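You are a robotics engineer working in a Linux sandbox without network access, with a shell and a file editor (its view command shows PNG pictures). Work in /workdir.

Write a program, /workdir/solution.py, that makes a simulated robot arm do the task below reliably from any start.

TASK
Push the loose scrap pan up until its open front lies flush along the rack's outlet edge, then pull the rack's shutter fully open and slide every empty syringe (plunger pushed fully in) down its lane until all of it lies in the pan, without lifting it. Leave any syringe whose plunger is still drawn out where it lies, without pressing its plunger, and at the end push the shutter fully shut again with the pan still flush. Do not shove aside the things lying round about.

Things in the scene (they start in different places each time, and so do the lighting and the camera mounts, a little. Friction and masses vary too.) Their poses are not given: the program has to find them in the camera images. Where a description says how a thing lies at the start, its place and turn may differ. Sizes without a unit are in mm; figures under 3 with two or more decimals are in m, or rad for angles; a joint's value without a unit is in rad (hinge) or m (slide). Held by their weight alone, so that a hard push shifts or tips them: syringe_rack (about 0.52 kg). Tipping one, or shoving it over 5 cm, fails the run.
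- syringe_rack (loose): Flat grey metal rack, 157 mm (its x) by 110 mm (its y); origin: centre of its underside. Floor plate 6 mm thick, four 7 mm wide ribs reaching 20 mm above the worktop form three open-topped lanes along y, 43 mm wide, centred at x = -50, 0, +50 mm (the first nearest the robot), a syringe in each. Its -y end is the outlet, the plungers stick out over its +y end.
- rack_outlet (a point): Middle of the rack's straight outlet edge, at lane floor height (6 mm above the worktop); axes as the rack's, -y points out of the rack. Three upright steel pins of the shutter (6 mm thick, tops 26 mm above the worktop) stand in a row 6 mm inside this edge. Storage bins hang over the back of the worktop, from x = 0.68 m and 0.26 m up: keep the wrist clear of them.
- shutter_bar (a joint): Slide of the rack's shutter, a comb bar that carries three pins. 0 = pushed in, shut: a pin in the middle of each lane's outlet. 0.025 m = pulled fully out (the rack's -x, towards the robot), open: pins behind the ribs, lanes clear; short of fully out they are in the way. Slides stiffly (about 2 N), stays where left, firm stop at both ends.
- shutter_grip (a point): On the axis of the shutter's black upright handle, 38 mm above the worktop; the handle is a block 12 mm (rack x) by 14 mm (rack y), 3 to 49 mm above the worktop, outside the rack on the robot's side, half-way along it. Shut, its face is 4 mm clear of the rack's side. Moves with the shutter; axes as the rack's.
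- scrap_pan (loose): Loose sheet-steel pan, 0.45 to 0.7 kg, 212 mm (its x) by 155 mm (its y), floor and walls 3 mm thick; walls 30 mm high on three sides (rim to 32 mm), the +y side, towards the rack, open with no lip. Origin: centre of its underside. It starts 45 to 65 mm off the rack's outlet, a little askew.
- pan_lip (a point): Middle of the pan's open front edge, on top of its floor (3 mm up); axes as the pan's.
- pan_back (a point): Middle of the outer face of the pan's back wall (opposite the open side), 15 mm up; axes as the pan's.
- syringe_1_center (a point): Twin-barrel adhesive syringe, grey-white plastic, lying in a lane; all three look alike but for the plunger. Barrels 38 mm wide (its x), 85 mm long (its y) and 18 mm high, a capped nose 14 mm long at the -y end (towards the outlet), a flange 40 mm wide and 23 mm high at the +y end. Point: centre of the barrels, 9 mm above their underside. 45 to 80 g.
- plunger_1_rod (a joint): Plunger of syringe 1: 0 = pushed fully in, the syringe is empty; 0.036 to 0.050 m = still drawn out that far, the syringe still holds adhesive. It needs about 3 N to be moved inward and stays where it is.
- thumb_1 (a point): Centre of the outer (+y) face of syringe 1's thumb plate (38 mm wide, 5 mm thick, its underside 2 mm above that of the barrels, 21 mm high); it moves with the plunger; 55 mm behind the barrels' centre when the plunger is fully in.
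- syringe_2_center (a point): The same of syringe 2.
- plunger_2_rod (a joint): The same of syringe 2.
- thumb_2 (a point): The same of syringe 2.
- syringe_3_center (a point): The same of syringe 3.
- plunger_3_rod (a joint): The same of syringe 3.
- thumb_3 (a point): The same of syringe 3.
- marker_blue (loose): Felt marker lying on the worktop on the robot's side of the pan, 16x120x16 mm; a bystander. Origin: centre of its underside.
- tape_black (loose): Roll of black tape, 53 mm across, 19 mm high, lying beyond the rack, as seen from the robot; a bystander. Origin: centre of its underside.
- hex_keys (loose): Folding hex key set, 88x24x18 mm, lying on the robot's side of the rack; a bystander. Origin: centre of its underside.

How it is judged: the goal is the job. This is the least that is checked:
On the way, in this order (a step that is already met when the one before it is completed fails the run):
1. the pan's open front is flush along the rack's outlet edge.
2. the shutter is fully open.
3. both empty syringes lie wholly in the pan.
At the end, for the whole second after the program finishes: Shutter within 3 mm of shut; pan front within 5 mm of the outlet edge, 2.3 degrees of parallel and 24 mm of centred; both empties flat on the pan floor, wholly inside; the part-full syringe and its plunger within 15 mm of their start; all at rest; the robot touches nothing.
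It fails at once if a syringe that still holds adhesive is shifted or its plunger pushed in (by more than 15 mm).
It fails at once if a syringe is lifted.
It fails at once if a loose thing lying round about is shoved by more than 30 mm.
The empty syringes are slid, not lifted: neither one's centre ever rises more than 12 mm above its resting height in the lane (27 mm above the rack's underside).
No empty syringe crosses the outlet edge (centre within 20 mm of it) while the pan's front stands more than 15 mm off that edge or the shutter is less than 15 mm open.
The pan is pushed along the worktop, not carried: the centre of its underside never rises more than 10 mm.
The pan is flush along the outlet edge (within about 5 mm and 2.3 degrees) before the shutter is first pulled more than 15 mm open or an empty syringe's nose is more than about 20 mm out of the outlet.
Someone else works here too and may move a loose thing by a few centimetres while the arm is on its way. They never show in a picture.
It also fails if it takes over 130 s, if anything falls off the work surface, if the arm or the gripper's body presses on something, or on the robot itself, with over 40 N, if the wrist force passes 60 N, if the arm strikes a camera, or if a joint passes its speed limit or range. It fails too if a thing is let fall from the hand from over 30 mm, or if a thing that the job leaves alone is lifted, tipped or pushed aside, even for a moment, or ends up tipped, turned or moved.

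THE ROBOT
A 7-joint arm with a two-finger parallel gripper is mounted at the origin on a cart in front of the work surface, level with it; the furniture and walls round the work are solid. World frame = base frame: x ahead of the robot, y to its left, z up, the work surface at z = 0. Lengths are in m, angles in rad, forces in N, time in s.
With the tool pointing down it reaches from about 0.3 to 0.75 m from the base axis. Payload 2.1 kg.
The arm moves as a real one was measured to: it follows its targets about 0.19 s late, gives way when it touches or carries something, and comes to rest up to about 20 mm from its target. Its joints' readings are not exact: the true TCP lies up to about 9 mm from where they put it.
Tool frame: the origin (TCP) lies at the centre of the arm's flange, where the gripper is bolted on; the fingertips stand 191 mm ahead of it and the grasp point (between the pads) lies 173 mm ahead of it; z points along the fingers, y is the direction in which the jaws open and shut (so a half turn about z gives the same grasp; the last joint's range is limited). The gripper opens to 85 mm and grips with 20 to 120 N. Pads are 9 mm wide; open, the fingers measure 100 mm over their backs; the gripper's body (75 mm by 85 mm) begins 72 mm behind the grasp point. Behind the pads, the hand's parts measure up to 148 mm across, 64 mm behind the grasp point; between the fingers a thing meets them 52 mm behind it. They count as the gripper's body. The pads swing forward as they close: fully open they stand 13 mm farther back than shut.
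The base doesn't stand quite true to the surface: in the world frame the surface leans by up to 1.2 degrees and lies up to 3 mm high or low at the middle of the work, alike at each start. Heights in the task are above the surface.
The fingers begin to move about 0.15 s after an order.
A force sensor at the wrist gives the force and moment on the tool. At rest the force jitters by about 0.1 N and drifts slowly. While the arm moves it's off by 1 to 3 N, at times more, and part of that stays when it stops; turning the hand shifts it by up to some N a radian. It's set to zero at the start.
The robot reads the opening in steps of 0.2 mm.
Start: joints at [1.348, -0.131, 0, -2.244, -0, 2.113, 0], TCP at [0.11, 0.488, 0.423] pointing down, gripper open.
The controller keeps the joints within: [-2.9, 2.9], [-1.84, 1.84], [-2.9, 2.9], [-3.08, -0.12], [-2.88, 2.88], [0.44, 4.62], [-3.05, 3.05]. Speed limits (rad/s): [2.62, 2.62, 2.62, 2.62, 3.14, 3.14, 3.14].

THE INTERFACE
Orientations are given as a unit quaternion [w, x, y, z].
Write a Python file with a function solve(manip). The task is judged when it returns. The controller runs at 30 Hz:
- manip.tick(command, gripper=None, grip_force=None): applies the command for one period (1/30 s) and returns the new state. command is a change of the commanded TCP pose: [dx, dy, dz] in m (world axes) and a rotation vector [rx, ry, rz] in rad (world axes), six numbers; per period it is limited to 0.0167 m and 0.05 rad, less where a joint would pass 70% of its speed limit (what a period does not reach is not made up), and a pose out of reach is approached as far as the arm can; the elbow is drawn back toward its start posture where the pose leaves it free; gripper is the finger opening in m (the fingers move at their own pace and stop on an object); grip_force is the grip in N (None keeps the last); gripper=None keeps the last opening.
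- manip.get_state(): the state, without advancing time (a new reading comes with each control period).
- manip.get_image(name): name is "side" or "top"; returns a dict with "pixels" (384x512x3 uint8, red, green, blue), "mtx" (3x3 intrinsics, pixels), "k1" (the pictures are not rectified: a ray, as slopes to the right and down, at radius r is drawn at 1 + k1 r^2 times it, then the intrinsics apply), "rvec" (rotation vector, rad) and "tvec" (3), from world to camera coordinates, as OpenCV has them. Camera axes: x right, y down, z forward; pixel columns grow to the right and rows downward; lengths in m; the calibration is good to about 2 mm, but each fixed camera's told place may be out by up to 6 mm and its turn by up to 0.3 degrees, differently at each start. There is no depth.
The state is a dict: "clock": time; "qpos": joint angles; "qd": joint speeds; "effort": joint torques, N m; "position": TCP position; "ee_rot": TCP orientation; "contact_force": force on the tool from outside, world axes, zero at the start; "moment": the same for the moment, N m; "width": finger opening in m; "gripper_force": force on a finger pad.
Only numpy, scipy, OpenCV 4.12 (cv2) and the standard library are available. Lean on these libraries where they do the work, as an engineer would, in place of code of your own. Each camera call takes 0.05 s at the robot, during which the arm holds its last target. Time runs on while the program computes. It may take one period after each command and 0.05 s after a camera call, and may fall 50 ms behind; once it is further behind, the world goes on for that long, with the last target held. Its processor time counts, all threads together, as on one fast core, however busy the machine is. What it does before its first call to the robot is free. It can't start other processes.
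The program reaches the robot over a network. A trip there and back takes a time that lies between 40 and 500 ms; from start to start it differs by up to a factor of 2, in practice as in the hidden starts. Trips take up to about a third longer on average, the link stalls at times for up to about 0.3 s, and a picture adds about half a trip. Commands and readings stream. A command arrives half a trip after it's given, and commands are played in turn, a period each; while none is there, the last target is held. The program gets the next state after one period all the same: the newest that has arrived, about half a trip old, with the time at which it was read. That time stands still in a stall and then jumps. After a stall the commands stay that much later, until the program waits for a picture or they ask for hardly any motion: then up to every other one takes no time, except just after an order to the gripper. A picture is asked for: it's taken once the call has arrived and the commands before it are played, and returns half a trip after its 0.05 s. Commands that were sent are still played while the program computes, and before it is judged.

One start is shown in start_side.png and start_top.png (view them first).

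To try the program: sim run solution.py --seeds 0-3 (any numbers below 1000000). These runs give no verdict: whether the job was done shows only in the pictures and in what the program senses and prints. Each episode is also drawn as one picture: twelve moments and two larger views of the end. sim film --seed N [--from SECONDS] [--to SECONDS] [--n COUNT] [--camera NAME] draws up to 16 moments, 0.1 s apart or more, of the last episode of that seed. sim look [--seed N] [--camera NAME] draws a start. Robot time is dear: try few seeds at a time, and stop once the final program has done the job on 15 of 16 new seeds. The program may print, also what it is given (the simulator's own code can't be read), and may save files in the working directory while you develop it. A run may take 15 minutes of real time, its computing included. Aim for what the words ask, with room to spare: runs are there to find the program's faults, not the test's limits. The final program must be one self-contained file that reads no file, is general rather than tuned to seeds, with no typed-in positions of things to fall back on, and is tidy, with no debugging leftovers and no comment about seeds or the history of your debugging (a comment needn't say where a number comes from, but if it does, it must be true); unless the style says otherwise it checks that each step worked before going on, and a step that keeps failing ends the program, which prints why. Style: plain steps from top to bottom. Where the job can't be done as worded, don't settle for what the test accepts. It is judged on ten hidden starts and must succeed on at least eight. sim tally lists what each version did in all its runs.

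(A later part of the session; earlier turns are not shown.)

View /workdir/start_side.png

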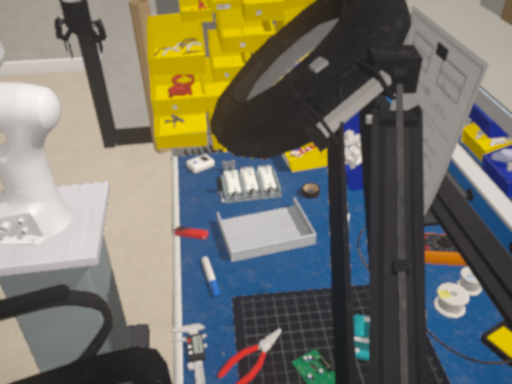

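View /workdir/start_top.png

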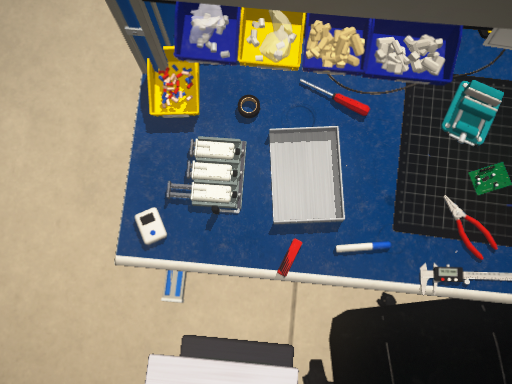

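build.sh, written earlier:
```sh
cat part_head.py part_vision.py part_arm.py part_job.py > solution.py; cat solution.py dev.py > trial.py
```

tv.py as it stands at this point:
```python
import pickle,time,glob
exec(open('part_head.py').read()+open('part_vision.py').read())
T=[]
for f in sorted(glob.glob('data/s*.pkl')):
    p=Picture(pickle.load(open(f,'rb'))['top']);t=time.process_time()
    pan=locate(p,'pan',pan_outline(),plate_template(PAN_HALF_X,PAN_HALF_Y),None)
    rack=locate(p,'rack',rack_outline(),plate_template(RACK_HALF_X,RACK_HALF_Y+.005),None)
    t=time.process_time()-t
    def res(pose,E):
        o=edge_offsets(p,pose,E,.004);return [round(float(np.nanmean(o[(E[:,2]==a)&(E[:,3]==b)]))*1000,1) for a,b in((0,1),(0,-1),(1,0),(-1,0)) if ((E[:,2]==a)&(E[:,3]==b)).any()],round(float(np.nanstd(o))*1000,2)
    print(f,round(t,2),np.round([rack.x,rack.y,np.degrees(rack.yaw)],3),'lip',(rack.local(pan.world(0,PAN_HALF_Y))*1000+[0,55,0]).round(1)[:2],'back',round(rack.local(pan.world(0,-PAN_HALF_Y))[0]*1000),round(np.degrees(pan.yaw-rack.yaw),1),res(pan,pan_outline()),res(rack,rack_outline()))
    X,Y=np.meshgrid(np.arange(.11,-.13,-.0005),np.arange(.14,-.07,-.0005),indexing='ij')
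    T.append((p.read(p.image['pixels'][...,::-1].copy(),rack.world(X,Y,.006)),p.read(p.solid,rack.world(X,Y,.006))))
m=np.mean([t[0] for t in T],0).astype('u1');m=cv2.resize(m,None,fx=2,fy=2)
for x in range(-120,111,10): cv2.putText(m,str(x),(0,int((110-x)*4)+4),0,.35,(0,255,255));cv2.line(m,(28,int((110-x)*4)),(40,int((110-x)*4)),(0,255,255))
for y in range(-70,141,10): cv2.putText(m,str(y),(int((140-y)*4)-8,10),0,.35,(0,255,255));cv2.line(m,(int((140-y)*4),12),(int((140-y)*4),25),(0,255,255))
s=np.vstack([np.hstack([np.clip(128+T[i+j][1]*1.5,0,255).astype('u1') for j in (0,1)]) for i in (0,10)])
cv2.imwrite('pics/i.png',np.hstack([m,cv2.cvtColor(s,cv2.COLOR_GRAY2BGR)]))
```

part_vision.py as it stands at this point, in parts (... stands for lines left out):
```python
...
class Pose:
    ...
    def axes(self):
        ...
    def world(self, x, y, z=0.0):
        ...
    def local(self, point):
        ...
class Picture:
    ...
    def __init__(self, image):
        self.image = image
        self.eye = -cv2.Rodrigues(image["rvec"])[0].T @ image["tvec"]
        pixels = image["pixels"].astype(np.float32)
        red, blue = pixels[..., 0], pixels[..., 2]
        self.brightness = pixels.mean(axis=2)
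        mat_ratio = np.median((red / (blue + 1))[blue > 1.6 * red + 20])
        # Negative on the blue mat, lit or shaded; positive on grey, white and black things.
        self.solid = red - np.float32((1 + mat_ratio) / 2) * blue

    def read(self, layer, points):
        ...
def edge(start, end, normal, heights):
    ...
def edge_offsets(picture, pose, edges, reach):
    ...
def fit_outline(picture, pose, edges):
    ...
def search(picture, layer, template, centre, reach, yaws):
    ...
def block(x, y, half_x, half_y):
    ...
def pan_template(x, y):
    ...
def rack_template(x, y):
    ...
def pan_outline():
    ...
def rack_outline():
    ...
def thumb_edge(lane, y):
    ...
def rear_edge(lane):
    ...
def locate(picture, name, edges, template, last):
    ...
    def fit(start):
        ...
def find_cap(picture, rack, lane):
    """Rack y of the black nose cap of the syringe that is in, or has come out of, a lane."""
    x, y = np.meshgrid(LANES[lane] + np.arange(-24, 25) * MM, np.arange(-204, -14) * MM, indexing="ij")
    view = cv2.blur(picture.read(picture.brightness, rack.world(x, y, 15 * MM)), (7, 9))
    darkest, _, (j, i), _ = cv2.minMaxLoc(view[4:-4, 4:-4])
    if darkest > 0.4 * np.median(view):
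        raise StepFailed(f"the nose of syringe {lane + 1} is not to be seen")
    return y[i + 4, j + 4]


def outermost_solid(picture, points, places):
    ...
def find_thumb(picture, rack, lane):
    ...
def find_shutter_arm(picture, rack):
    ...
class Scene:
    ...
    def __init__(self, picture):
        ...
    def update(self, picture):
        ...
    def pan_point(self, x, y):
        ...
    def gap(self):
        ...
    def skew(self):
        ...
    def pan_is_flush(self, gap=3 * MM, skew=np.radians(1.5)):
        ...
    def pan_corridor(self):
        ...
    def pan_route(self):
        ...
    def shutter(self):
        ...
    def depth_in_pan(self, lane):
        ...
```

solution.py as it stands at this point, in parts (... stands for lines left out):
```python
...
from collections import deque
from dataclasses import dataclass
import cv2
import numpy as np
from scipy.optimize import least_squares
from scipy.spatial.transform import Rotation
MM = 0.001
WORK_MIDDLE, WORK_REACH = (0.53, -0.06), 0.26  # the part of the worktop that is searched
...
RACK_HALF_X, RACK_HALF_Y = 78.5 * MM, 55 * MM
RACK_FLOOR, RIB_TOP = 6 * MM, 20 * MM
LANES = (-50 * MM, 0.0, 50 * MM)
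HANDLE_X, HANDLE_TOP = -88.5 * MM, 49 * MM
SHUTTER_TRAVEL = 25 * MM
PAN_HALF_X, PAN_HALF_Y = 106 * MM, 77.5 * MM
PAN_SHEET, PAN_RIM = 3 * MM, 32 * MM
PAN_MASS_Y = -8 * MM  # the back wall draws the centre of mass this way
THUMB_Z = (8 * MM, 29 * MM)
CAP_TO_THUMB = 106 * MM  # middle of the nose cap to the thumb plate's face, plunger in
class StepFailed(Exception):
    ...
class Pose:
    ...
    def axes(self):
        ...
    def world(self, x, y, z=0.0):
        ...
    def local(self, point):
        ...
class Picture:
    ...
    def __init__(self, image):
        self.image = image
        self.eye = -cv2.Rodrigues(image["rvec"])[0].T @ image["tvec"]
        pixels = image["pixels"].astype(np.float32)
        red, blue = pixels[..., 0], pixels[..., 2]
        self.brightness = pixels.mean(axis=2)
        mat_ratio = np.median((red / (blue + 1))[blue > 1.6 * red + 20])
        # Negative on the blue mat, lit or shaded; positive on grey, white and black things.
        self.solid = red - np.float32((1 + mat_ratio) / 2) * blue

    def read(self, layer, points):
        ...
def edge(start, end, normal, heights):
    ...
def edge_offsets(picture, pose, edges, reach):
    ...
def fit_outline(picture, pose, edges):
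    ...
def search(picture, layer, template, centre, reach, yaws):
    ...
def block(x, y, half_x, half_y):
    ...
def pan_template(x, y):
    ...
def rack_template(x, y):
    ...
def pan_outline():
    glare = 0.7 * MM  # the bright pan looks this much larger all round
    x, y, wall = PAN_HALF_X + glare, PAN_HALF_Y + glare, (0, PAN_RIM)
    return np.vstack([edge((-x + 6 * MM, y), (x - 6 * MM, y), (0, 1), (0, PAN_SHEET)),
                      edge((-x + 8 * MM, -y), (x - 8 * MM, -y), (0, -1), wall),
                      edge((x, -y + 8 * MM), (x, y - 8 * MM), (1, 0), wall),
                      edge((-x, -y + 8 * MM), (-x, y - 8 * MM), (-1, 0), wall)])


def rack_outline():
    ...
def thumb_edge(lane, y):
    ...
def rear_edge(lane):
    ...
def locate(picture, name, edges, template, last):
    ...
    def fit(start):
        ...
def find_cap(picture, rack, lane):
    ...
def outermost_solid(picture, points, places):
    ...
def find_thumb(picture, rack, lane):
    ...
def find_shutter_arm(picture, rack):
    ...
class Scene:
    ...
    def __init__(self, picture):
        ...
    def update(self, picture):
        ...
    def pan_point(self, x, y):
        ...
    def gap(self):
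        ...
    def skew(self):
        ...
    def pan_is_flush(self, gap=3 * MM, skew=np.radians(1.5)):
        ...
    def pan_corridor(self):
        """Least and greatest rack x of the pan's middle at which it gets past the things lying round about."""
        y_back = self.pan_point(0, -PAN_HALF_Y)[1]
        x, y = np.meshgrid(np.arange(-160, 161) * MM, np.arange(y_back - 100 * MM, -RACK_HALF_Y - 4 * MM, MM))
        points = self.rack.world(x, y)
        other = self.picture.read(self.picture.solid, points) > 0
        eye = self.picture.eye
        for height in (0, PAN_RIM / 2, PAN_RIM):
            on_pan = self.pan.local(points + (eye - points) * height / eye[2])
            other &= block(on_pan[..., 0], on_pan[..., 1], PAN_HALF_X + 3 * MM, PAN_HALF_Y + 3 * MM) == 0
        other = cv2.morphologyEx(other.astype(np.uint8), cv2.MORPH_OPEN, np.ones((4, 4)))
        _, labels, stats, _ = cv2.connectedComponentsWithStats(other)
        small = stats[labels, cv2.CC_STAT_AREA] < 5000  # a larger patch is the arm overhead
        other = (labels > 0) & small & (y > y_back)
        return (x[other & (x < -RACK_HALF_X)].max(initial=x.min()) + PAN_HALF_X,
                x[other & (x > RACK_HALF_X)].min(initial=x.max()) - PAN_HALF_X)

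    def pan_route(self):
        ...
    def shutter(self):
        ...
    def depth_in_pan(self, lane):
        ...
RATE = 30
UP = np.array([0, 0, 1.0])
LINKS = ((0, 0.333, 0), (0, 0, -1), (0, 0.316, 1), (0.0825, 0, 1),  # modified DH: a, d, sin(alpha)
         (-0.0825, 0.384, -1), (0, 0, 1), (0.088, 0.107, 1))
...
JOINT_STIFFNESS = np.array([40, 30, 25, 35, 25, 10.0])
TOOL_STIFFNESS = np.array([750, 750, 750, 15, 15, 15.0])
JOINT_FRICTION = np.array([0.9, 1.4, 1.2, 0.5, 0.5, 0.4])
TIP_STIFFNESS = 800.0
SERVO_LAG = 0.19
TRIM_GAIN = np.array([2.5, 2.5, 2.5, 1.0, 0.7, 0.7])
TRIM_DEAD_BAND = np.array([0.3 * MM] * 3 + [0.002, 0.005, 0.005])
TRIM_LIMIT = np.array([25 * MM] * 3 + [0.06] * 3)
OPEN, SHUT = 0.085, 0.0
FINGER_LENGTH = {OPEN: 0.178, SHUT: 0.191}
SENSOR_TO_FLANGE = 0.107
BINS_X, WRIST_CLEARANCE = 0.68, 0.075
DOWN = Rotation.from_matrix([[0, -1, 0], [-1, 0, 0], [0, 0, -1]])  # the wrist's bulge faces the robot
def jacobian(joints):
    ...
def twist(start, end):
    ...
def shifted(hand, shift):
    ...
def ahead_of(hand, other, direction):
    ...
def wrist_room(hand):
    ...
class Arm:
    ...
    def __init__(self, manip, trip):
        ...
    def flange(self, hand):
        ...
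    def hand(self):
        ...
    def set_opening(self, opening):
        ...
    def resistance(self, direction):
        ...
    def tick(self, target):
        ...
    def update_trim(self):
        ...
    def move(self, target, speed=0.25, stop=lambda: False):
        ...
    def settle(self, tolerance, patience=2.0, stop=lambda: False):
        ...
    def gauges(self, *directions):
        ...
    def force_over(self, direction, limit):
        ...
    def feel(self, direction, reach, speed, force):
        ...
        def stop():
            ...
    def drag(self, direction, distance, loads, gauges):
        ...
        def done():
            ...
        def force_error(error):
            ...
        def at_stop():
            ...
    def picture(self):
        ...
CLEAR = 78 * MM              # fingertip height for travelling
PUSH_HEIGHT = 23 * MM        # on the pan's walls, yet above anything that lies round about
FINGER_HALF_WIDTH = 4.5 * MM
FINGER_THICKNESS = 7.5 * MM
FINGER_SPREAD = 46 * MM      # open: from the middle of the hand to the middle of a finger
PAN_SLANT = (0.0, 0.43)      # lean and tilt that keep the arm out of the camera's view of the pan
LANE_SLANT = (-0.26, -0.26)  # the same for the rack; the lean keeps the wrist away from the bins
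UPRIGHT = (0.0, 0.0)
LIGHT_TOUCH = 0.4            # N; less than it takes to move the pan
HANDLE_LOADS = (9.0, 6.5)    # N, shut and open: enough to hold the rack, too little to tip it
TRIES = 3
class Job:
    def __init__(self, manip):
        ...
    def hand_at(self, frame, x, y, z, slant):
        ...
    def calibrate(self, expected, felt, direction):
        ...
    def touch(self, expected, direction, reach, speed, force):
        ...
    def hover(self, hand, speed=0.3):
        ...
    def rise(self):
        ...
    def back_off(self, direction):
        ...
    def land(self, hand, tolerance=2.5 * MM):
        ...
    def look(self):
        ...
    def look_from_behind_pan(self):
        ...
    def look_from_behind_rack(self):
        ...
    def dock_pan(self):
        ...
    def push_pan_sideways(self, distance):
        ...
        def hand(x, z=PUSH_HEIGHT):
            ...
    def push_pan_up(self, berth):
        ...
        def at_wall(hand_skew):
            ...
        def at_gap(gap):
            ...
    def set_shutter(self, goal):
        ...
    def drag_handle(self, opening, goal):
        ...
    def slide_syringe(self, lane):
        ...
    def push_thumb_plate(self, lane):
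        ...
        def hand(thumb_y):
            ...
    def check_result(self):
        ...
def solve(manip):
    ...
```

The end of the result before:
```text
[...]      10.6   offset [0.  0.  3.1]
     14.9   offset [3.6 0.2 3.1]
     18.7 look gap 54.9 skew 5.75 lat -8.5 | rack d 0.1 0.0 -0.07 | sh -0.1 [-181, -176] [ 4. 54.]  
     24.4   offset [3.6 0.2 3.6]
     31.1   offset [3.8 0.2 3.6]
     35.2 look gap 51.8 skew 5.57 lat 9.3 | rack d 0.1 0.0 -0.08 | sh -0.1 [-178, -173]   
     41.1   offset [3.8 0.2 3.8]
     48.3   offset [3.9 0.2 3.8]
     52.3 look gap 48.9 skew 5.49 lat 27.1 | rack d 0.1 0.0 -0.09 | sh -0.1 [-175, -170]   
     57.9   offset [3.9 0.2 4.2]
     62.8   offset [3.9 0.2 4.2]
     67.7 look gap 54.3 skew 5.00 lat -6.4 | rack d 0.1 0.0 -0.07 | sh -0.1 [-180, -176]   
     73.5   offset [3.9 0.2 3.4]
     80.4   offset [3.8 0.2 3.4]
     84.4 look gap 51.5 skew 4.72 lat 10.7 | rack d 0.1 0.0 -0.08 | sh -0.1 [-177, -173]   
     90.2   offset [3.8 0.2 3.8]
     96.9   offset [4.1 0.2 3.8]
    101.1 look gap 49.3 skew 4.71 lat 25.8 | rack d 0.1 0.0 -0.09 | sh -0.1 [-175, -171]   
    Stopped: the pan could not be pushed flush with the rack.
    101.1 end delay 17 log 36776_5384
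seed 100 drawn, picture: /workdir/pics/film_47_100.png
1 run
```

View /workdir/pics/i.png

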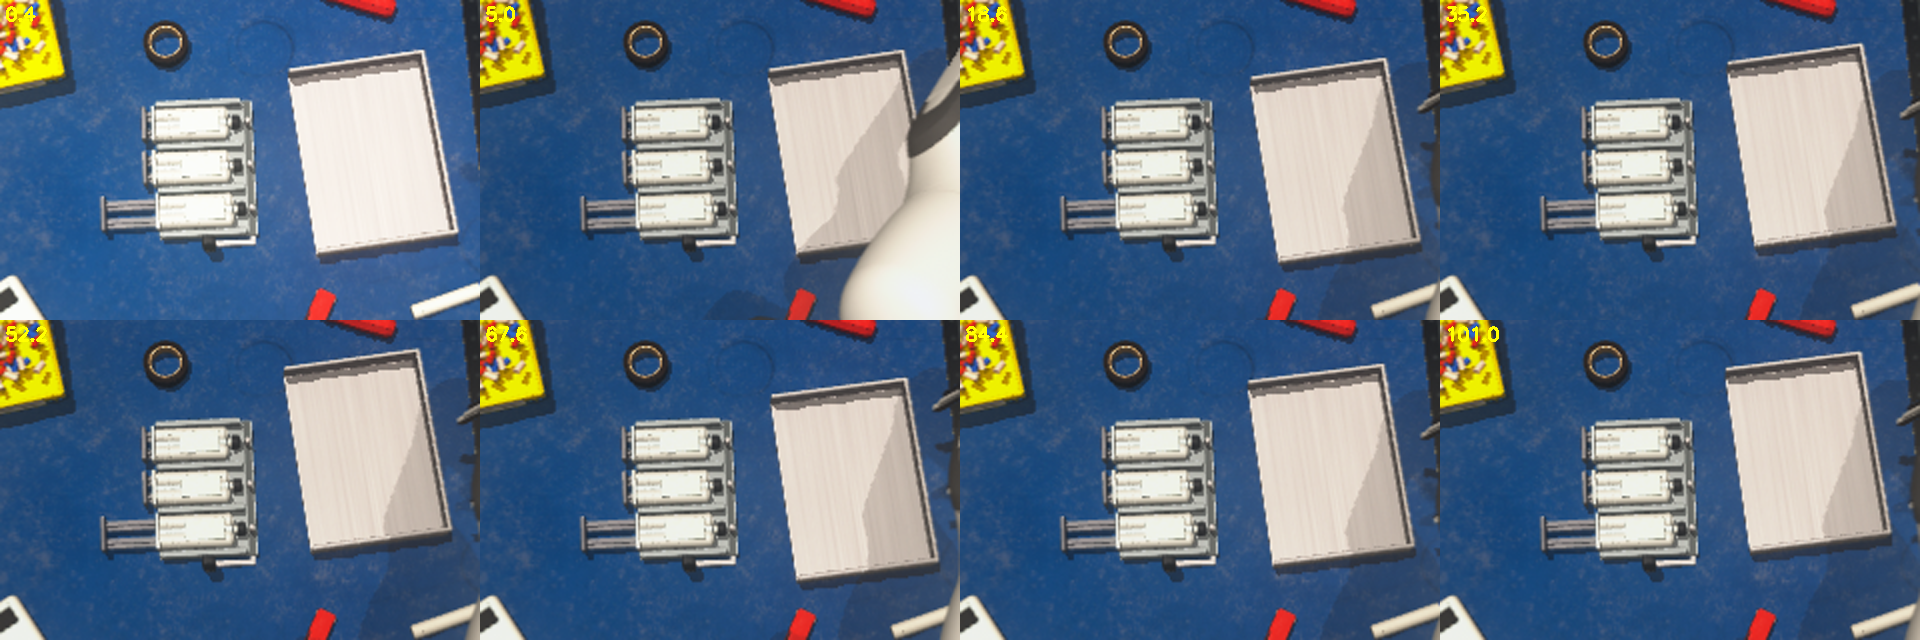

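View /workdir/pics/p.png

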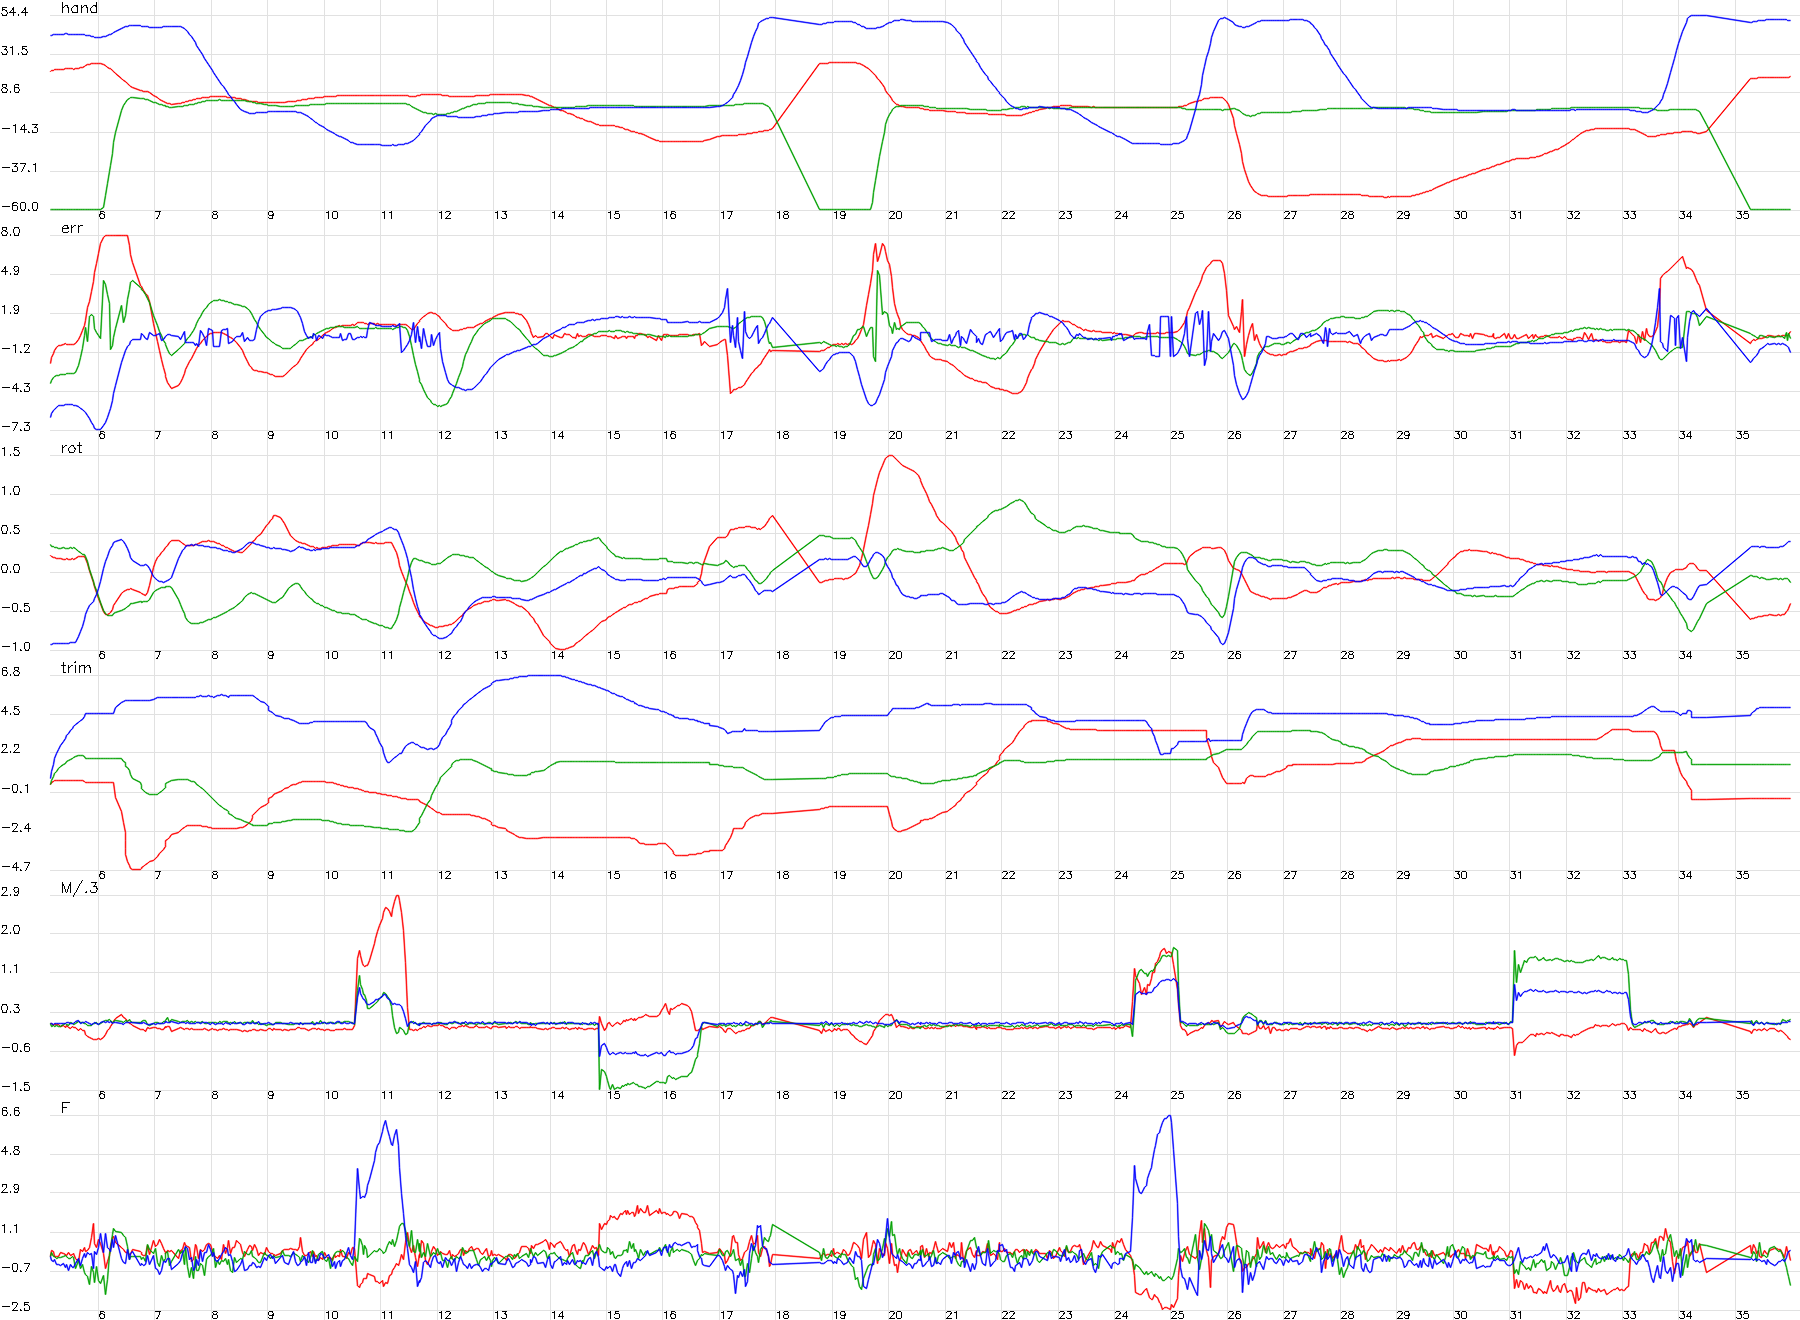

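```bash
cd /workdir; python3 - <<'E'
import pickle
from solution import *
P=pickle.load(open('data/r36776_5384.pkl','rb'))[2]
T=[]
s=Scene(Picture(P[0][0]))
for im,t in P[:4]:
    p=Picture(im);s.update(p);print(np.array(s.pan_corridor())*1e3)
    a=im['pixels'][90:290,200:420,::-1];m=np.clip(128+p.solid[90:290,200:420]*3,0,255).astype('u1');m=cv2.cvtColor(m,8);m[p.solid[90:290,200:420]>0,0]=0
    T.append(cv2.resize(np.vstack([a,m]),None,fx=2.2,fy=2.2,interpolation=cv2.INTER_NEAREST))
cv2.imwrite('pics/i.png',np.hstack(T))
px=P[0][0]['pixels'];print(px[235:240:2,340:380:8].tolist(),px[150,190])
E
```

View /workdir/pics/i.png

```text
[ 8. 54.]
[-32.  54.]
[ 4. 54.]
[21. 54.]
[[[64, 96, 147], [57, 96, 146], [54, 95, 149], [53, 95, 150], [60, 100, 151]], [[63, 96, 143], [57, 96, 148], [57, 97, 151], [56, 98, 151], [51, 95, 150]], [[67, 99, 148], [60, 97, 148], [69, 102, 151], [52, 95, 151], [51, 94, 150]]] [ 51  92 146]
```

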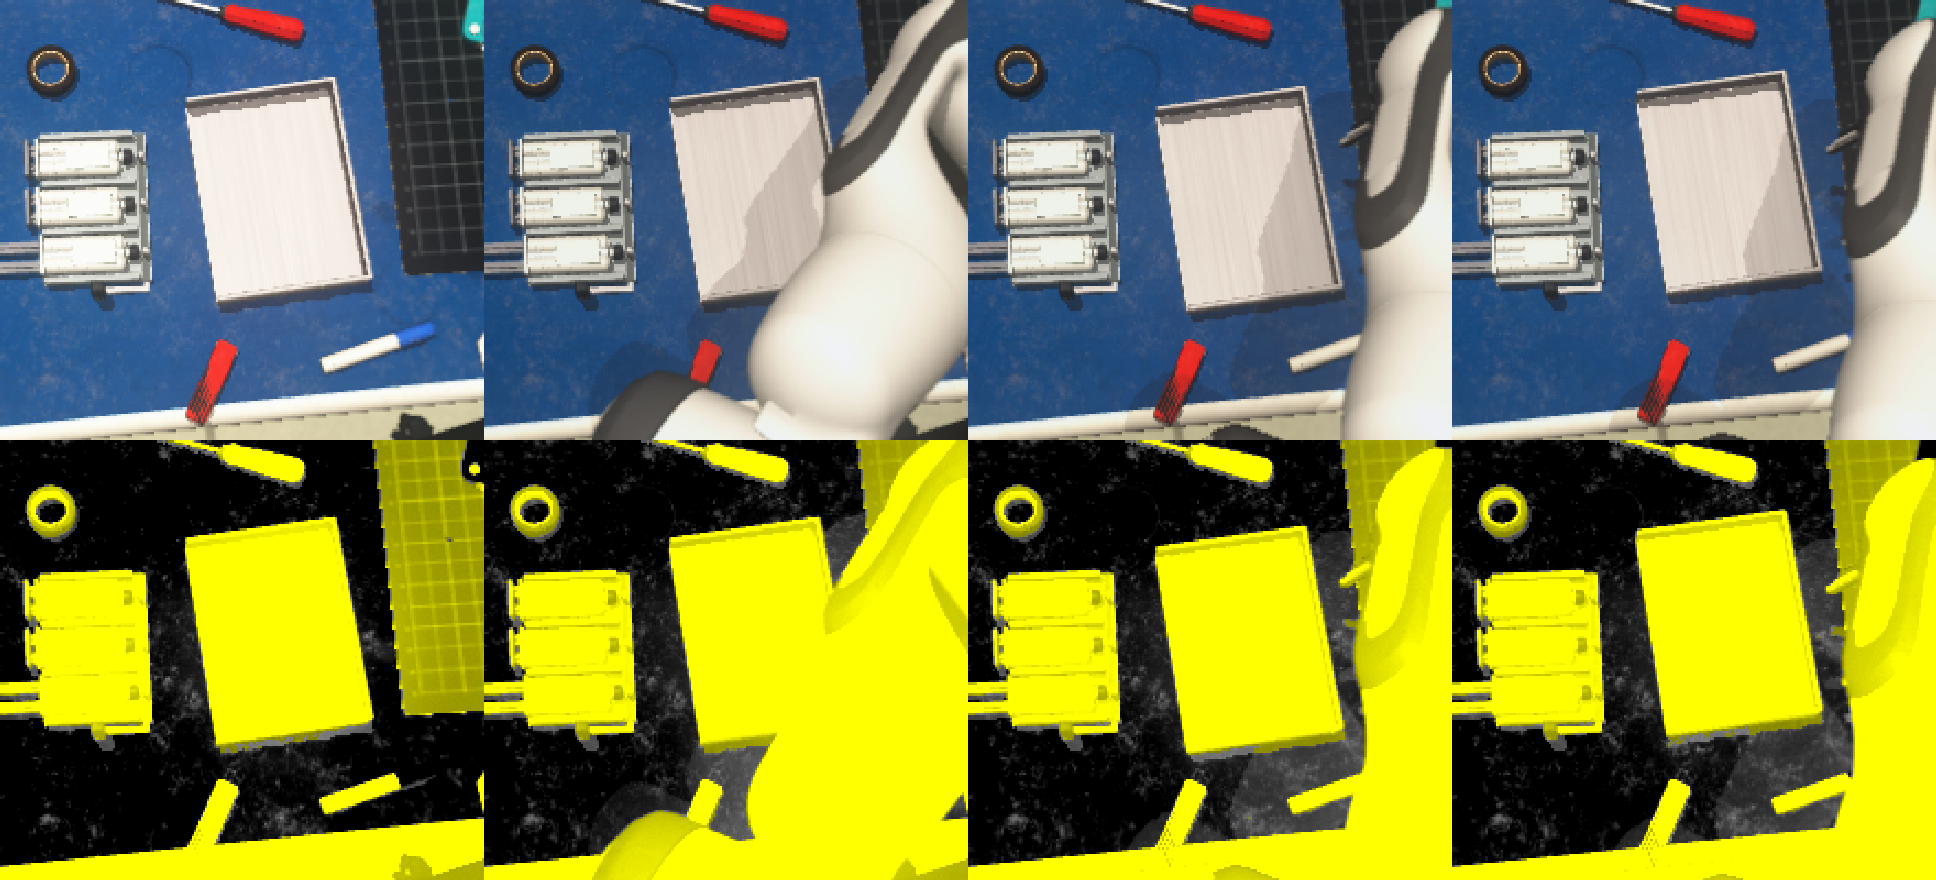

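```bash
cd /workdir; cat > px.py <<'E'
import pickle,glob
from solution import *
np.set_printoptions(linewidth=220)
def prof(p,pose,x,y,z): 
    return np.median(p.read(p.image['pixels'],pose.world(x,y,z)),axis=0).astype(int)
for f in ['data/r36776_5384.pkl','data/r84021_5186.pkl','data/r68773_5391.pkl','data/r31628_5488.pkl']:
  P=pickle.load(open(f,'rb'))[2];s=Scene(Picture(P[0][0]))
  for i in (0,2):
    p=Picture(P[i][0]);s.update(p);px=p.image['pixels'].astype(float);r,b=px[...,0],px[...,2];print(f,i,'k',round((1+np.median((r/(b+1))[b>1.6*r+20]))/2,2))
    t=np.arange(-30,30,2)[:,None]*MM;u=np.arange(-6,13,2)*MM
    for n,a in (('pan near',prof(p,s.pan,-PAN_HALF_X-u,t,0)),('pan back',prof(p,s.pan,t,-PAN_HALF_Y-u,.032)),('rack near',prof(p,s.rack,-RACK_HALF_X-u,t/2+.035,0)),('thumb',prof(p,s.rack,t/3,s.start_thumbs[1]+u,.029))):
        print('  ',n,' '.join('%d/%d/%d'%tuple(c) for c in a))
E
python3 px.py
```

```text
data/r36776_5384.pkl 0 k 0.66
   pan near 223/215/208 155/143/136 103/96/95 78/80/93 67/75/97 65/75/97 65/74/98 64/78/105 63/94/142 63/98/150
   pan back 113/104/99 191/182/173 227/219/214 146/153/170 81/106/151 64/99/151 63/99/151 64/100/151 64/100/151 63/99/152
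   rack near 220/222/216 138/141/137 85/90/91 60/75/89 54/74/96 55/83/117 57/98/147 54/100/153 52/98/152 50/97/151
   thumb 82/84/86 139/137/135 153/154/160 101/125/155 57/101/153 53/100/153 55/101/154 55/101/154 55/101/153 53/100/153
data/r36776_5384.pkl 2 k 0.65
   pan near 195/182/172 138/129/121 83/79/76 59/61/66 50/55/65 47/53/65 46/53/65 47/57/77 47/68/101 47/71/106
   pan back 89/82/77 152/141/132 180/170/162 108/116/127 62/82/112 52/75/110 50/74/110 51/75/110 50/74/110 51/75/110
   rack near 190/192/185 117/119/117 68/71/74 46/57/70 39/56/77 40/64/94 42/77/121 39/79/126 38/78/126 36/77/125
   thumb 63/64/67 117/113/113 125/126/132 78/100/127 42/81/126 39/79/126 41/79/126 40/80/126 40/80/126 38/79/126
data/r84021_5186.pkl 0 k 0.61
   pan near 219/214/219 159/152/160 101/97/104 68/76/93 50/68/100 45/65/102 44/66/102 46/75/123 47/83/139 46/84/143
   pan back 99/95/99 181/171/178 213/206/213 143/147/173 67/95/143 47/84/142 45/83/142 44/83/141 47/77/121 48/59/80
   rack near 187/194/201 129/134/141 79/83/90 47/62/88 33/67/115 31/76/138 31/78/142 29/77/141 28/76/141 27/76/141
   thumb 118/124/134 115/119/127 164/168/175 77/97/128 40/80/135 31/77/141 29/77/141 28/77/141 28/76/141 27/77/142
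data/r84021_5186.pkl 2 k 0.61
   pan near 196/188/195 141/133/140 88/84/91 59/65/81 45/58/83 42/56/84 42/60/95 42/69/115 42/71/119 42/72/120
   pan back 95/90/95 161/151/158 189/180/190 119/124/146 56/80/120 45/73/120 45/73/120 44/72/119 47/67/95 48/54/67
   rack near 170/175/183 114/119/127 70/74/80 41/55/78 29/59/103 27/67/124 27/69/128 26/68/127 25/68/126 24/67/126
   thumb 106/111/120 102/106/112 148/151/158 69/87/114 35/71/121 27/69/127 26/68/126 25/67/126 24/67/126 24/68/128
data/r68773_5391.pkl 0 k 0.57
   pan near 225/221/218 162/159/154 99/98/98 55/66/80 25/48/78 17/44/78 15/43/79 15/43/79 14/43/78 15/43/78
   pan back 179/175/171 209/207/203 213/210/207 94/103/115 21/47/79 11/42/77 12/42/77 13/43/77 13/42/77 12/42/77
   rack near 154/166/164 100/108/107 58/67/71 27/49/73 13/44/78 11/43/79 12/43/79 12/43/79 12/47/86 16/68/124
   thumb 53/55/60 106/106/109 127/132/141 76/102/137 37/81/137 30/78/138 30/79/138 23/77/138 19/76/139 18/76/139
data/r68773_5391.pkl 2 k 0.57
   pan near 200/196/192 136/133/129 82/81/80 45/55/68 18/39/66 11/35/65 11/36/65 12/37/66 13/37/66 13/37/66
   pan back 158/154/150 194/191/187 194/191/187 76/85/97 16/39/66 8/35/65 9/35/65 9/35/65 10/35/65 9/35/65
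   rack near 132/142/141 84/92/91 47/56/59 22/40/61 10/36/65 8/35/66 9/36/67 10/36/67 10/39/73 12/57/106
   thumb 45/46/50 91/91/94 109/112/121 64/86/117 31/67/116 25/66/118 25/66/118 18/65/118 15/64/119 14/64/119
data/r31628_5488.pkl 0 k 0.57
   pan near 232/227/230 167/161/164 88/86/91 47/61/86 35/70/115 41/92/154 41/95/159 36/93/160 29/91/160 37/93/160
   pan back 103/97/100 195/189/191 231/225/228 106/129/162 38/91/155 17/87/156 15/87/157 16/87/157 16/86/156 15/86/157
   rack near 224/228/227 129/134/133 58/71/83 30/74/120 25/89/157 23/92/163 20/91/163 21/91/163 24/92/162 23/92/163
   thumb 78/77/80 134/132/134 150/156/166 88/120/161 42/98/163 26/92/162 19/90/161 16/89/161 15/89/162 16/89/162
data/r31628_5488.pkl 2 k 0.56
   pan near 225/220/222 154/148/151 81/78/82 42/54/73 30/59/101 34/82/136 25/81/145 30/82/145 32/84/144 40/86/143
   pan back 95/89/92 167/158/160 194/185/190 83/99/126 26/69/123 12/66/123 10/66/122 9/66/122 9/66/122 9/65/121
   rack near 207/214/211 115/120/119 52/63/74 27/66/109 22/80/143 20/82/148 18/82/148 19/82/148 22/83/148 21/84/148
   thumb 71/70/73 122/120/122 137/142/151 80/109/146 37/88/148 23/82/148 17/80/147 14/80/146 13/79/147 14/79/148
```

```bash
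cd /workdir; cp solution.py old_solution.py; python3 - <<'E'
s=open('part_vision.py').read()
a=s.index('        mat_ratio =');b=s.index('    def read(')
s=s[:a]+'''        # Glare lays a white veil over parts of the picture; it shows as red on the blue mat.
        mat = (blue - red > 0.25 * blue + 12).astype(np.float32)
        veil = cv2.blur(mat * (red - 0.1 * blue) / 0.9, (61, 61)) / (cv2.blur(mat, (61, 61)) + 1e-3)
        # Negative on the mat, lit or shaded; positive on grey, white and black things.
        self.solid = red - 0.56 * blue - 0.4 * veil
        self.not_blue = red - 0.88 * blue + 3  # the same, but stricter

'''+s[b:]
s=s.replace("other = self.picture.read(self.picture.solid, points) > 0","other = self.picture.read(self.picture.not_blue, points) > 0")
s=s.replace("glare = 0.7 * MM  # the bright","bloom = 0.7 * MM  # the bright").replace("PAN_HALF_X + glare, PAN_HALF_Y + glare","PAN_HALF_X + bloom, PAN_HALF_Y + bloom")
open('part_vision.py','w').write(s)
E
sh build.sh; cat > tv3.py <<'E'
import pickle,glob,sys,numpy as np,cv2
import solution as N, old_solution as O
cv2.setNumThreads(1)
def run(M,P,veil):
    def pic(im): 
        px=im['pixels'].astype('f4');return M.Picture(dict(im,pixels=np.clip(px+veil[...,None]*(1-px/400),0,255).astype('u1')))
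    out=[]
    s=M.Scene(pic(P[0][0]))
    for i,(im,t) in enumerate(P):
        s.update(pic(im));dp=[0,0]
        if i>=len(P)-3 and s.gap<.004:
            dp=[s.depth_in_pan(l) for l in s.empties]
            s.pushed|={l for l,d in zip(s.empties,dp) if d>0};s.update(s.picture)
        c=s.pan_corridor() if i in(0,2) else (0,0)
        out.append([s.gap*1e3,np.degrees(s.skew),s.pan_point(0,.0775)[0]*1e3,s.shutter()*1e3,dp[0]*1e3,dp[1]*1e3,c[0]*1e3,c[1]*1e3])
    return np.array(out)
def job(f):
    rng=np.random.default_rng(1+len(f)+int(f[-6:-4]));P=pickle.load(open(f,'rb'))[2];Y,X=np.mgrid[:384,:512];o=[f]
    ref=run(N,P,0*X);o.append(('old-new',np.abs(run(O,P,0*X)-ref).max(0).round(1).tolist(),ref[0,6:].round().tolist()))
    for k in range(2):
        v=45*np.exp(-((X-rng.uniform(190,330))**2+(Y-rng.uniform(130,240))**2)/2/rng.uniform(60,130)**2)
        try:o.append(('glare',np.abs(run(N,P,v)-ref).max(0).round(1).tolist()))
        except N.StepFailed as e:o.append(str(e))
    return o
from multiprocessing import Pool
for o in Pool(4).map(job,sorted(glob.glob('data/r*.pkl'))): print(*o)
E
OMP_NUM_THREADS=1 OPENBLAS_NUM_THREADS=1 python3 tv3.py
```

```text
data/r16911_5341.pkl ('old-new', [0.2, 0.1, 0.4, 0.1, 0.1, 0.1, 0.0, 0.0], [-22.0, 54.0]) the nose of syringe 1 is not to be seen the nose of syringe 1 is not to be seen
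data/r20278_5394.pkl ('old-new', [0.2, 0.1, 0.2, 0.1, 0.2, 0.1, 0.0, 0.0], [-24.0, 54.0]) ('glare', [0.1, 0.0, 0.2, 0.1, 0.9, 0.1, 0.0, 0.0]) ('glare', [0.1, 0.0, 0.1, 0.1, 0.1, 0.0, 0.0, 0.0])
data/r31628_5488.pkl ('old-new', [0.1, 0.1, 0.6, 0.1, 0.9, 0.2, 0.0, 0.0], [-27.0, 9.0]) ('glare', [0.1, 0.1, 0.5, 0.1, 0.9, 0.2, 0.0, 0.0]) ('glare', [0.1, 0.1, 0.5, 0.1, 0.9, 0.3, 0.0, 0.0])
data/r36776_5384.pkl ('old-new', [0.4, 0.1, 0.4, 0.1, 0.0, 0.0, 41.0, 0.0], [-33.0, 54.0]) the nose of syringe 1 is not to be seen the nose of syringe 1 is not to be seen
data/r44474_5199.pkl ('old-new', [0.4, 0.1, 0.2, 0.1, 0.2, 0.2, 0.0, 1.0], [-29.0, 54.0]) ('glare', [0.2, 0.0, 0.2, 0.1, 0.1, 0.1, 0.0, 1.0]) the nose of syringe 1 is not to be seen
data/r45655_5352.pkl ('old-new', [0.1, 0.1, 0.2, 0.1, 0.1, 0.1, 1.0, 0.0], [-35.0, 54.0]) ('glare', [0.1, 0.1, 0.2, 0.1, 0.2, 0.2, 1.0, 0.0]) ('glare', [0.1, 0.0, 0.1, 0.1, 0.1, 0.1, 1.0, 0.0])
data/r46323_5292.pkl ('old-new', [0.2, 0.1, 0.1, 0.1, 0.2, 1.0, 1.0, 2.0], [-28.0, 29.0]) ('glare', [0.2, 0.1, 0.1, 0.2, 0.3, 0.2, 0.0, 2.0]) ('glare', [0.2, 0.1, 0.1, 0.2, 0.3, 1.1, 0.0, 2.0])
data/r47570_5429.pkl ('old-new', [0.1, 0.0, 0.2, 0.0, 0.1, 0.1, 0.0, 1.0], [-54.0, 27.0]) ('glare', [0.1, 0.0, 0.2, 0.1, 0.1, 0.1, 0.0, 1.0]) ('glare', [0.1, 0.0, 0.1, 0.0, 0.1, 0.1, 0.0, 1.0])
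data/r55674_5265.pkl ('old-new', [0.1, 0.0, 0.1, 0.1, 0.1, 0.1, 0.0, 0.0], [-24.0, 54.0]) ('glare', [0.1, 0.1, 0.1, 0.0, 0.1, 0.1, 0.0, 0.0]) ('glare', [0.1, 0.1, 0.1, 0.1, 0.1, 0.1, 0.0, 0.0])
data/r57261_5121.pkl ('old-new', [0.2, 0.0, 0.2, 0.1, 0.2, 0.1, 0.0, 1.0], [-28.0, 23.0]) ('glare', [0.2, 0.1, 0.2, 0.1, 0.1, 0.1, 0.0, 1.0]) ('glare', [0.2, 0.1, 0.2, 0.1, 0.1, 0.1, 0.0, 1.0])
data/r57930_5421.pkl ('old-new', [0.2, 0.1, 0.2, 0.1, 0.1, 0.1, 1.0, 0.0], [-22.0, 54.0]) ('glare', [0.2, 0.1, 0.2, 0.1, 0.1, 0.1, 0.0, 0.0]) ('glare', [0.2, 0.1, 0.2, 0.1, 0.1, 0.1, 0.0, 0.0])
data/r68773_5391.pkl ('old-new', [0.2, 0.1, 0.2, 0.0, 0.1, 0.1, 1.0, 0.0], [-22.0, 54.0]) ('glare', [0.2, 0.1, 0.2, 0.1, 0.1, 0.8, 0.0, 0.0]) ('glare', [0.1, 0.1, 0.2, 0.1, 0.1, 0.1, 0.0, 0.0])
data/r75125_5310.pkl ('old-new', [0.2, 0.0, 0.2, 0.0, 0.1, 0.1, 1.0, 0.0], [4.0, 54.0]) ('glare', [0.1, 0.0, 0.2, 0.0, 0.1, 0.1, 0.0, 0.0]) ('glare', [0.2, 0.1, 0.3, 0.1, 0.1, 0.1, 1.0, 0.0])
data/r77481_5228.pkl ('old-new', [0.2, 0.1, 0.1, 0.1, 0.1, 0.1, 0.0, 0.0], [-35.0, 54.0]) ('glare', [0.1, 0.1, 0.2, 0.1, 0.2, 0.1, 0.0, 0.0]) ('glare', [0.1, 0.1, 0.2, 0.1, 0.1, 0.1, 0.0, 0.0])
data/r84021_5186.pkl ('old-new', [0.5, 0.2, 0.4, 0.0, 0.8, 0.2, 1.0, 0.0], [-10.0, 53.0]) the nose of syringe 2 is not to be seen ('glare', [0.2, 0.1, 0.4, 0.2, 0.9, 0.1, 0.0, 0.0])
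data/r84345_5255.pkl ('old-new', [0.3, 0.2, 0.5, 0.2, 0.9, 0.9, 1.0, 0.0], [-26.0, 54.0]) the nose of syringe 1 is not to be seen the nose of syringe 2 is not to be seen
data/r87547_5294.pkl ('old-new', [0.2, 0.1, 0.2, 0.0, 0.1, 0.1, 1.0, 0.0], [-37.0, 54.0]) ('glare', [0.1, 0.1, 0.2, 0.1, 0.1, 0.1, 0.0, 0.0]) ('glare', [0.1, 0.0, 0.1, 0.1, 0.1, 0.1, 0.0, 0.0])
```

```bash
cd /workdir; python3 - <<'E'
s=open('part_vision.py').read()
s=s.replace("self.brightness = pixels.mean(axis=2)","self.brightness = pixels.max(axis=2)")
s=s.replace("np.arange(-204, -14) * MM","np.arange(-204, 16) * MM")
s=s.replace('''    darkest, _, (j, i), _ = cv2.minMaxLoc(view[4:-4, 4:-4])
    if darkest > 0.4 * np.median(view):
''','''    cap, barrels = view[4:-4, 4:-34], view[4:-4, 34:-4]  # the white barrels lie 30 mm behind the cap
    darkest, _, (j, i), _ = cv2.minMaxLoc(cap)
    if darkest > 0.65 * barrels[i, j]:
''')
open('part_vision.py','w').write(s)
E
sh build.sh; OMP_NUM_THREADS=1 OPENBLAS_NUM_THREADS=1 python3 tv3.py | cut -c1-250; python3 - <<'E'
import pickle,glob,time
from solution import *
cv2.setNumThreads(1)
for f in sorted(glob.glob('data/s*.pkl')):
    im=pickle.load(open(f,'rb'))['top'];t=time.process_time();p=Picture(im);t=time.process_time()-t;s=Scene(p);print(round(t,3),s.empties,[round((t-find_cap(p,s.rack,l))*1e3) for l,t in enumerate(s.start_thumbs)],np.round(np.array(s.pan_corridor())*1e3))
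E
sim run trial.py --seeds 100
```

```text
data/r16911_5341.pkl ('old-new', [0.2, 0.1, 0.4, 0.1, 0.1, 0.1, 0.0, 0.0], [-22.0, 54.0]) ('glare', [0.1, 0.1, 0.2, 0.1, 0.1, 0.1, 0.0, 0.0]) ('glare', [0.1, 0.1, 0.2, 0.1, 0.1, 0.1, 0.0, 0.0])
data/r20278_5394.pkl ('old-new', [0.2, 0.1, 0.2, 0.1, 1.0, 0.1, 0.0, 0.0], [-24.0, 54.0]) ('glare', [0.1, 0.0, 0.2, 0.1, 0.9, 0.1, 0.0, 0.0]) ('glare', [0.1, 0.0, 0.1, 0.1, 0.1, 0.0, 0.0, 0.0])
data/r31628_5488.pkl ('old-new', [0.1, 0.1, 0.6, 0.1, 0.9, 0.2, 0.0, 0.0], [-27.0, 9.0]) ('glare', [0.1, 0.1, 0.5, 0.1, 0.9, 0.2, 0.0, 0.0]) ('glare', [0.1, 0.1, 0.5, 0.1, 0.9, 0.3, 0.0, 0.0])
data/r36776_5384.pkl ('old-new', [0.4, 0.1, 0.4, 0.1, 0.0, 0.0, 41.0, 0.0], [-33.0, 54.0]) ('glare', [0.1, 0.0, 0.1, 0.0, 0.0, 0.0, 0.0, 0.0]) ('glare', [0.2, 0.1, 0.2, 0.0, 0.0, 0.0, 0.0, 0.0])
data/r44474_5199.pkl ('old-new', [0.4, 0.1, 0.2, 0.1, 0.2, 0.2, 0.0, 1.0], [-29.0, 54.0]) ('glare', [0.2, 0.0, 0.2, 0.1, 0.1, 0.1, 0.0, 1.0]) ('glare', [0.3, 0.0, 0.1, 0.1, 0.9, 0.1, 0.0, 1.0])
data/r45655_5352.pkl ('old-new', [0.1, 0.1, 0.2, 0.1, 0.1, 0.1, 1.0, 0.0], [-35.0, 54.0]) ('glare', [0.1, 0.1, 0.2, 0.1, 0.2, 0.2, 1.0, 0.0]) ('glare', [0.1, 0.0, 0.1, 0.1, 0.1, 0.1, 1.0, 0.0])
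data/r46323_5292.pkl ('old-new', [0.2, 0.1, 0.1, 0.1, 0.2, 1.0, 1.0, 2.0], [-28.0, 29.0]) ('glare', [0.2, 0.1, 0.1, 0.2, 0.3, 0.2, 0.0, 2.0]) ('glare', [0.2, 0.1, 0.1, 0.2, 0.3, 1.1, 0.0, 2.0])
data/r47570_5429.pkl ('old-new', [0.1, 0.0, 0.2, 0.0, 0.1, 0.1, 0.0, 1.0], [-54.0, 27.0]) ('glare', [0.1, 0.0, 0.2, 0.1, 0.1, 0.1, 0.0, 1.0]) ('glare', [0.1, 0.0, 0.1, 0.0, 0.1, 0.1, 0.0, 1.0])
data/r55674_5265.pkl ('old-new', [0.1, 0.0, 0.1, 0.1, 0.1, 0.1, 0.0, 0.0], [-24.0, 54.0]) ('glare', [0.1, 0.1, 0.1, 0.0, 0.1, 0.1, 0.0, 0.0]) ('glare', [0.1, 0.1, 0.1, 0.1, 0.1, 0.1, 0.0, 0.0])
data/r57261_5121.pkl ('old-new', [0.2, 0.0, 0.2, 0.1, 0.2, 0.1, 0.0, 1.0], [-28.0, 23.0]) ('glare', [0.2, 0.1, 0.2, 0.1, 0.1, 0.1, 0.0, 1.0]) ('glare', [0.2, 0.1, 0.2, 0.1, 0.1, 0.1, 0.0, 1.0])
data/r57930_5421.pkl ('old-new', [0.2, 0.1, 0.2, 0.1, 0.1, 0.1, 1.0, 0.0], [-22.0, 54.0]) ('glare', [0.2, 0.1, 0.2, 0.1, 0.1, 0.1, 0.0, 0.0]) ('glare', [0.2, 0.1, 0.2, 0.1, 0.1, 0.1, 0.0, 0.0])
data/r68773_5391.pkl ('old-new', [0.2, 0.1, 0.2, 0.0, 0.1, 0.1, 1.0, 0.0], [-22.0, 54.0]) ('glare', [0.2, 0.1, 0.2, 0.1, 0.1, 0.8, 0.0, 0.0]) ('glare', [0.1, 0.1, 0.2, 0.1, 0.1, 0.1, 0.0, 0.0])
data/r75125_5310.pkl ('old-new', [0.2, 0.0, 0.2, 0.0, 0.1, 0.1, 1.0, 0.0], [4.0, 54.0]) ('glare', [0.1, 0.0, 0.2, 0.0, 0.1, 0.1, 0.0, 0.0]) ('glare', [0.2, 0.1, 0.3, 0.1, 0.1, 0.1, 1.0, 0.0])
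data/r77481_5228.pkl ('old-new', [0.2, 0.1, 0.1, 0.1, 0.1, 0.1, 0.0, 0.0], [-35.0, 54.0]) ('glare', [0.1, 0.1, 0.2, 0.1, 0.2, 0.1, 0.0, 0.0]) ('glare', [0.1, 0.1, 0.2, 0.1, 0.1, 0.1, 0.0, 0.0])
data/r84021_5186.pkl ('old-new', [0.5, 0.2, 0.4, 0.0, 0.8, 0.2, 1.0, 0.0], [-10.0, 53.0]) ('glare', [0.2, 0.1, 0.3, 0.1, 0.9, 0.1, 0.0, 0.0]) ('glare', [0.2, 0.1, 0.4, 0.2, 0.9, 0.1, 0.0, 0.0])
data/r84345_5255.pkl ('old-new', [0.3, 0.2, 0.5, 0.2, 0.9, 0.9, 1.0, 0.0], [-26.0, 54.0]) ('glare', [0.1, 0.1, 0.2, 0.1, 1.0, 0.0, 0.0, 0.0]) ('glare', [0.1, 0.1, 0.2, 0.1, 1.0, 0.1, 0.0, 0.0])
data/r87547_5294.pkl ('old-new', [0.2, 0.1, 0.2, 0.0, 0.1, 0.1, 1.0, 0.0], [-37.0, 54.0]) ('glare', [0.1, 0.1, 0.2, 0.1, 0.1, 0.1, 0.0, 0.0]) ('glare', [0.1, 0.0, 0.1, 0.1, 0.1, 0.1, 0.0, 0.0])
0.025 [0, 1] [106, 105, 148] [-28.  23.]
0.028 [0, 2] [107, 144, 106] [-54.  27.]
0.03 [0, 1] [106, 108, 150] [-28.  28.]
0.026 [0, 1] [106, 106, 156] [-24.  54.]
0.029 [1, 2] [151, 106, 105] [-27.   9.]
0.019 [0, 2] [106, 145, 106] [-36.  54.]
0.036 [0, 1] [106, 107, 143] [-10.  53.]
0.031 [0, 1] [106, 105, 144] [-35.  54.]
0.035 [0, 2] [106, 153, 105] [-37.  54.]
0.04 [0, 1] [107, 107, 145] [-24.  54.]
0.035 [0, 1] [106, 106, 155] [-22.  54.]
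0.02 [0, 2] [106, 150, 106] [-22.  54.]
seed 100: ran (92.33 s, 1.3 s of it while the program computed)
  peaks (forces smoothed over 0.04 s; joint_speed as a share of its limit): {'wrist_N': 11.81, 'joint_speed': 0.64}
  printed:
      0.6 look gap 53.4 skew 5.75 lat 0.8 | rack d 0.0 0.0 0.00 | sh 0.0 [-178, -174] [-33.  54.] [1, 2] [ 0.559 -0.045]
      5.1 look gap 53.3 skew 5.75 lat 0.9 | rack d 0.0 0.0 -0.04 | sh -0.1 [-178, -174] [-33.  54.]  
     10.5   offset [0.  0.  3.2]
     14.8   offset [3.9 0.2 3.2]
     18.6 look gap 55.0 skew 5.65 lat -8.2 | rack d 0.0 0.0 -0.04 | sh -0.1 [-180, -176] [-33.  54.]  
     28.4 look gap 12.4 skew -1.58 lat 7.7 | rack d 0.0 -0.1 -0.01 | sh 0.1 [-138, -140]   
     28.4   offset [4.2 5.6 3.2]
     32.0 look gap 0.1 skew 0.22 lat 4.2 | rack d -0.1 1.0 -0.44 | sh 0.3 [-125, -125]   
     32.0   offset [4.2 5.7 3.2]
     35.8 look gap -0.0 skew 0.13 lat 4.1 | rack d -0.2 1.3 -0.28 | sh 0.5 [-127, -125]   
     43.8   offset [4.2 5.7 1. ]
     48.4   dragged
     51.0 look gap -0.0 skew 0.14 lat 4.1 | rack d -0.2 1.3 -0.27 | sh 24.7 [-127, -125]   
     63.8 look gap 0.5 skew 0.55 lat 4.6 | rack d -0.2 1.8 -0.68 | sh 24.6 [19, -125]   
     76.8 look gap 0.3 skew 0.09 lat 4.1 | rack d -0.2 1.6 -0.23 | sh 24.8 [18, 19]   
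     84.0   offset [4.2 5.7 0.6]
     88.3   dragged
     90.8 look gap 0.3 skew 0.13 lat 4.2 | rack d -0.1 1.6 -0.29 | sh 0.5 [18, 19]   
    Done. Syringes inside the pan's edge by {2: 18, 3: 19} mm; shutter 0.5 mm open; pan 0.3 mm off the outlet, 0.1 deg askew, 4 mm off centre.
     90.8 end delay 17 log 36776_5384
seed 100 drawn, picture: /workdir/pics/film_48_100.png
1 run
```

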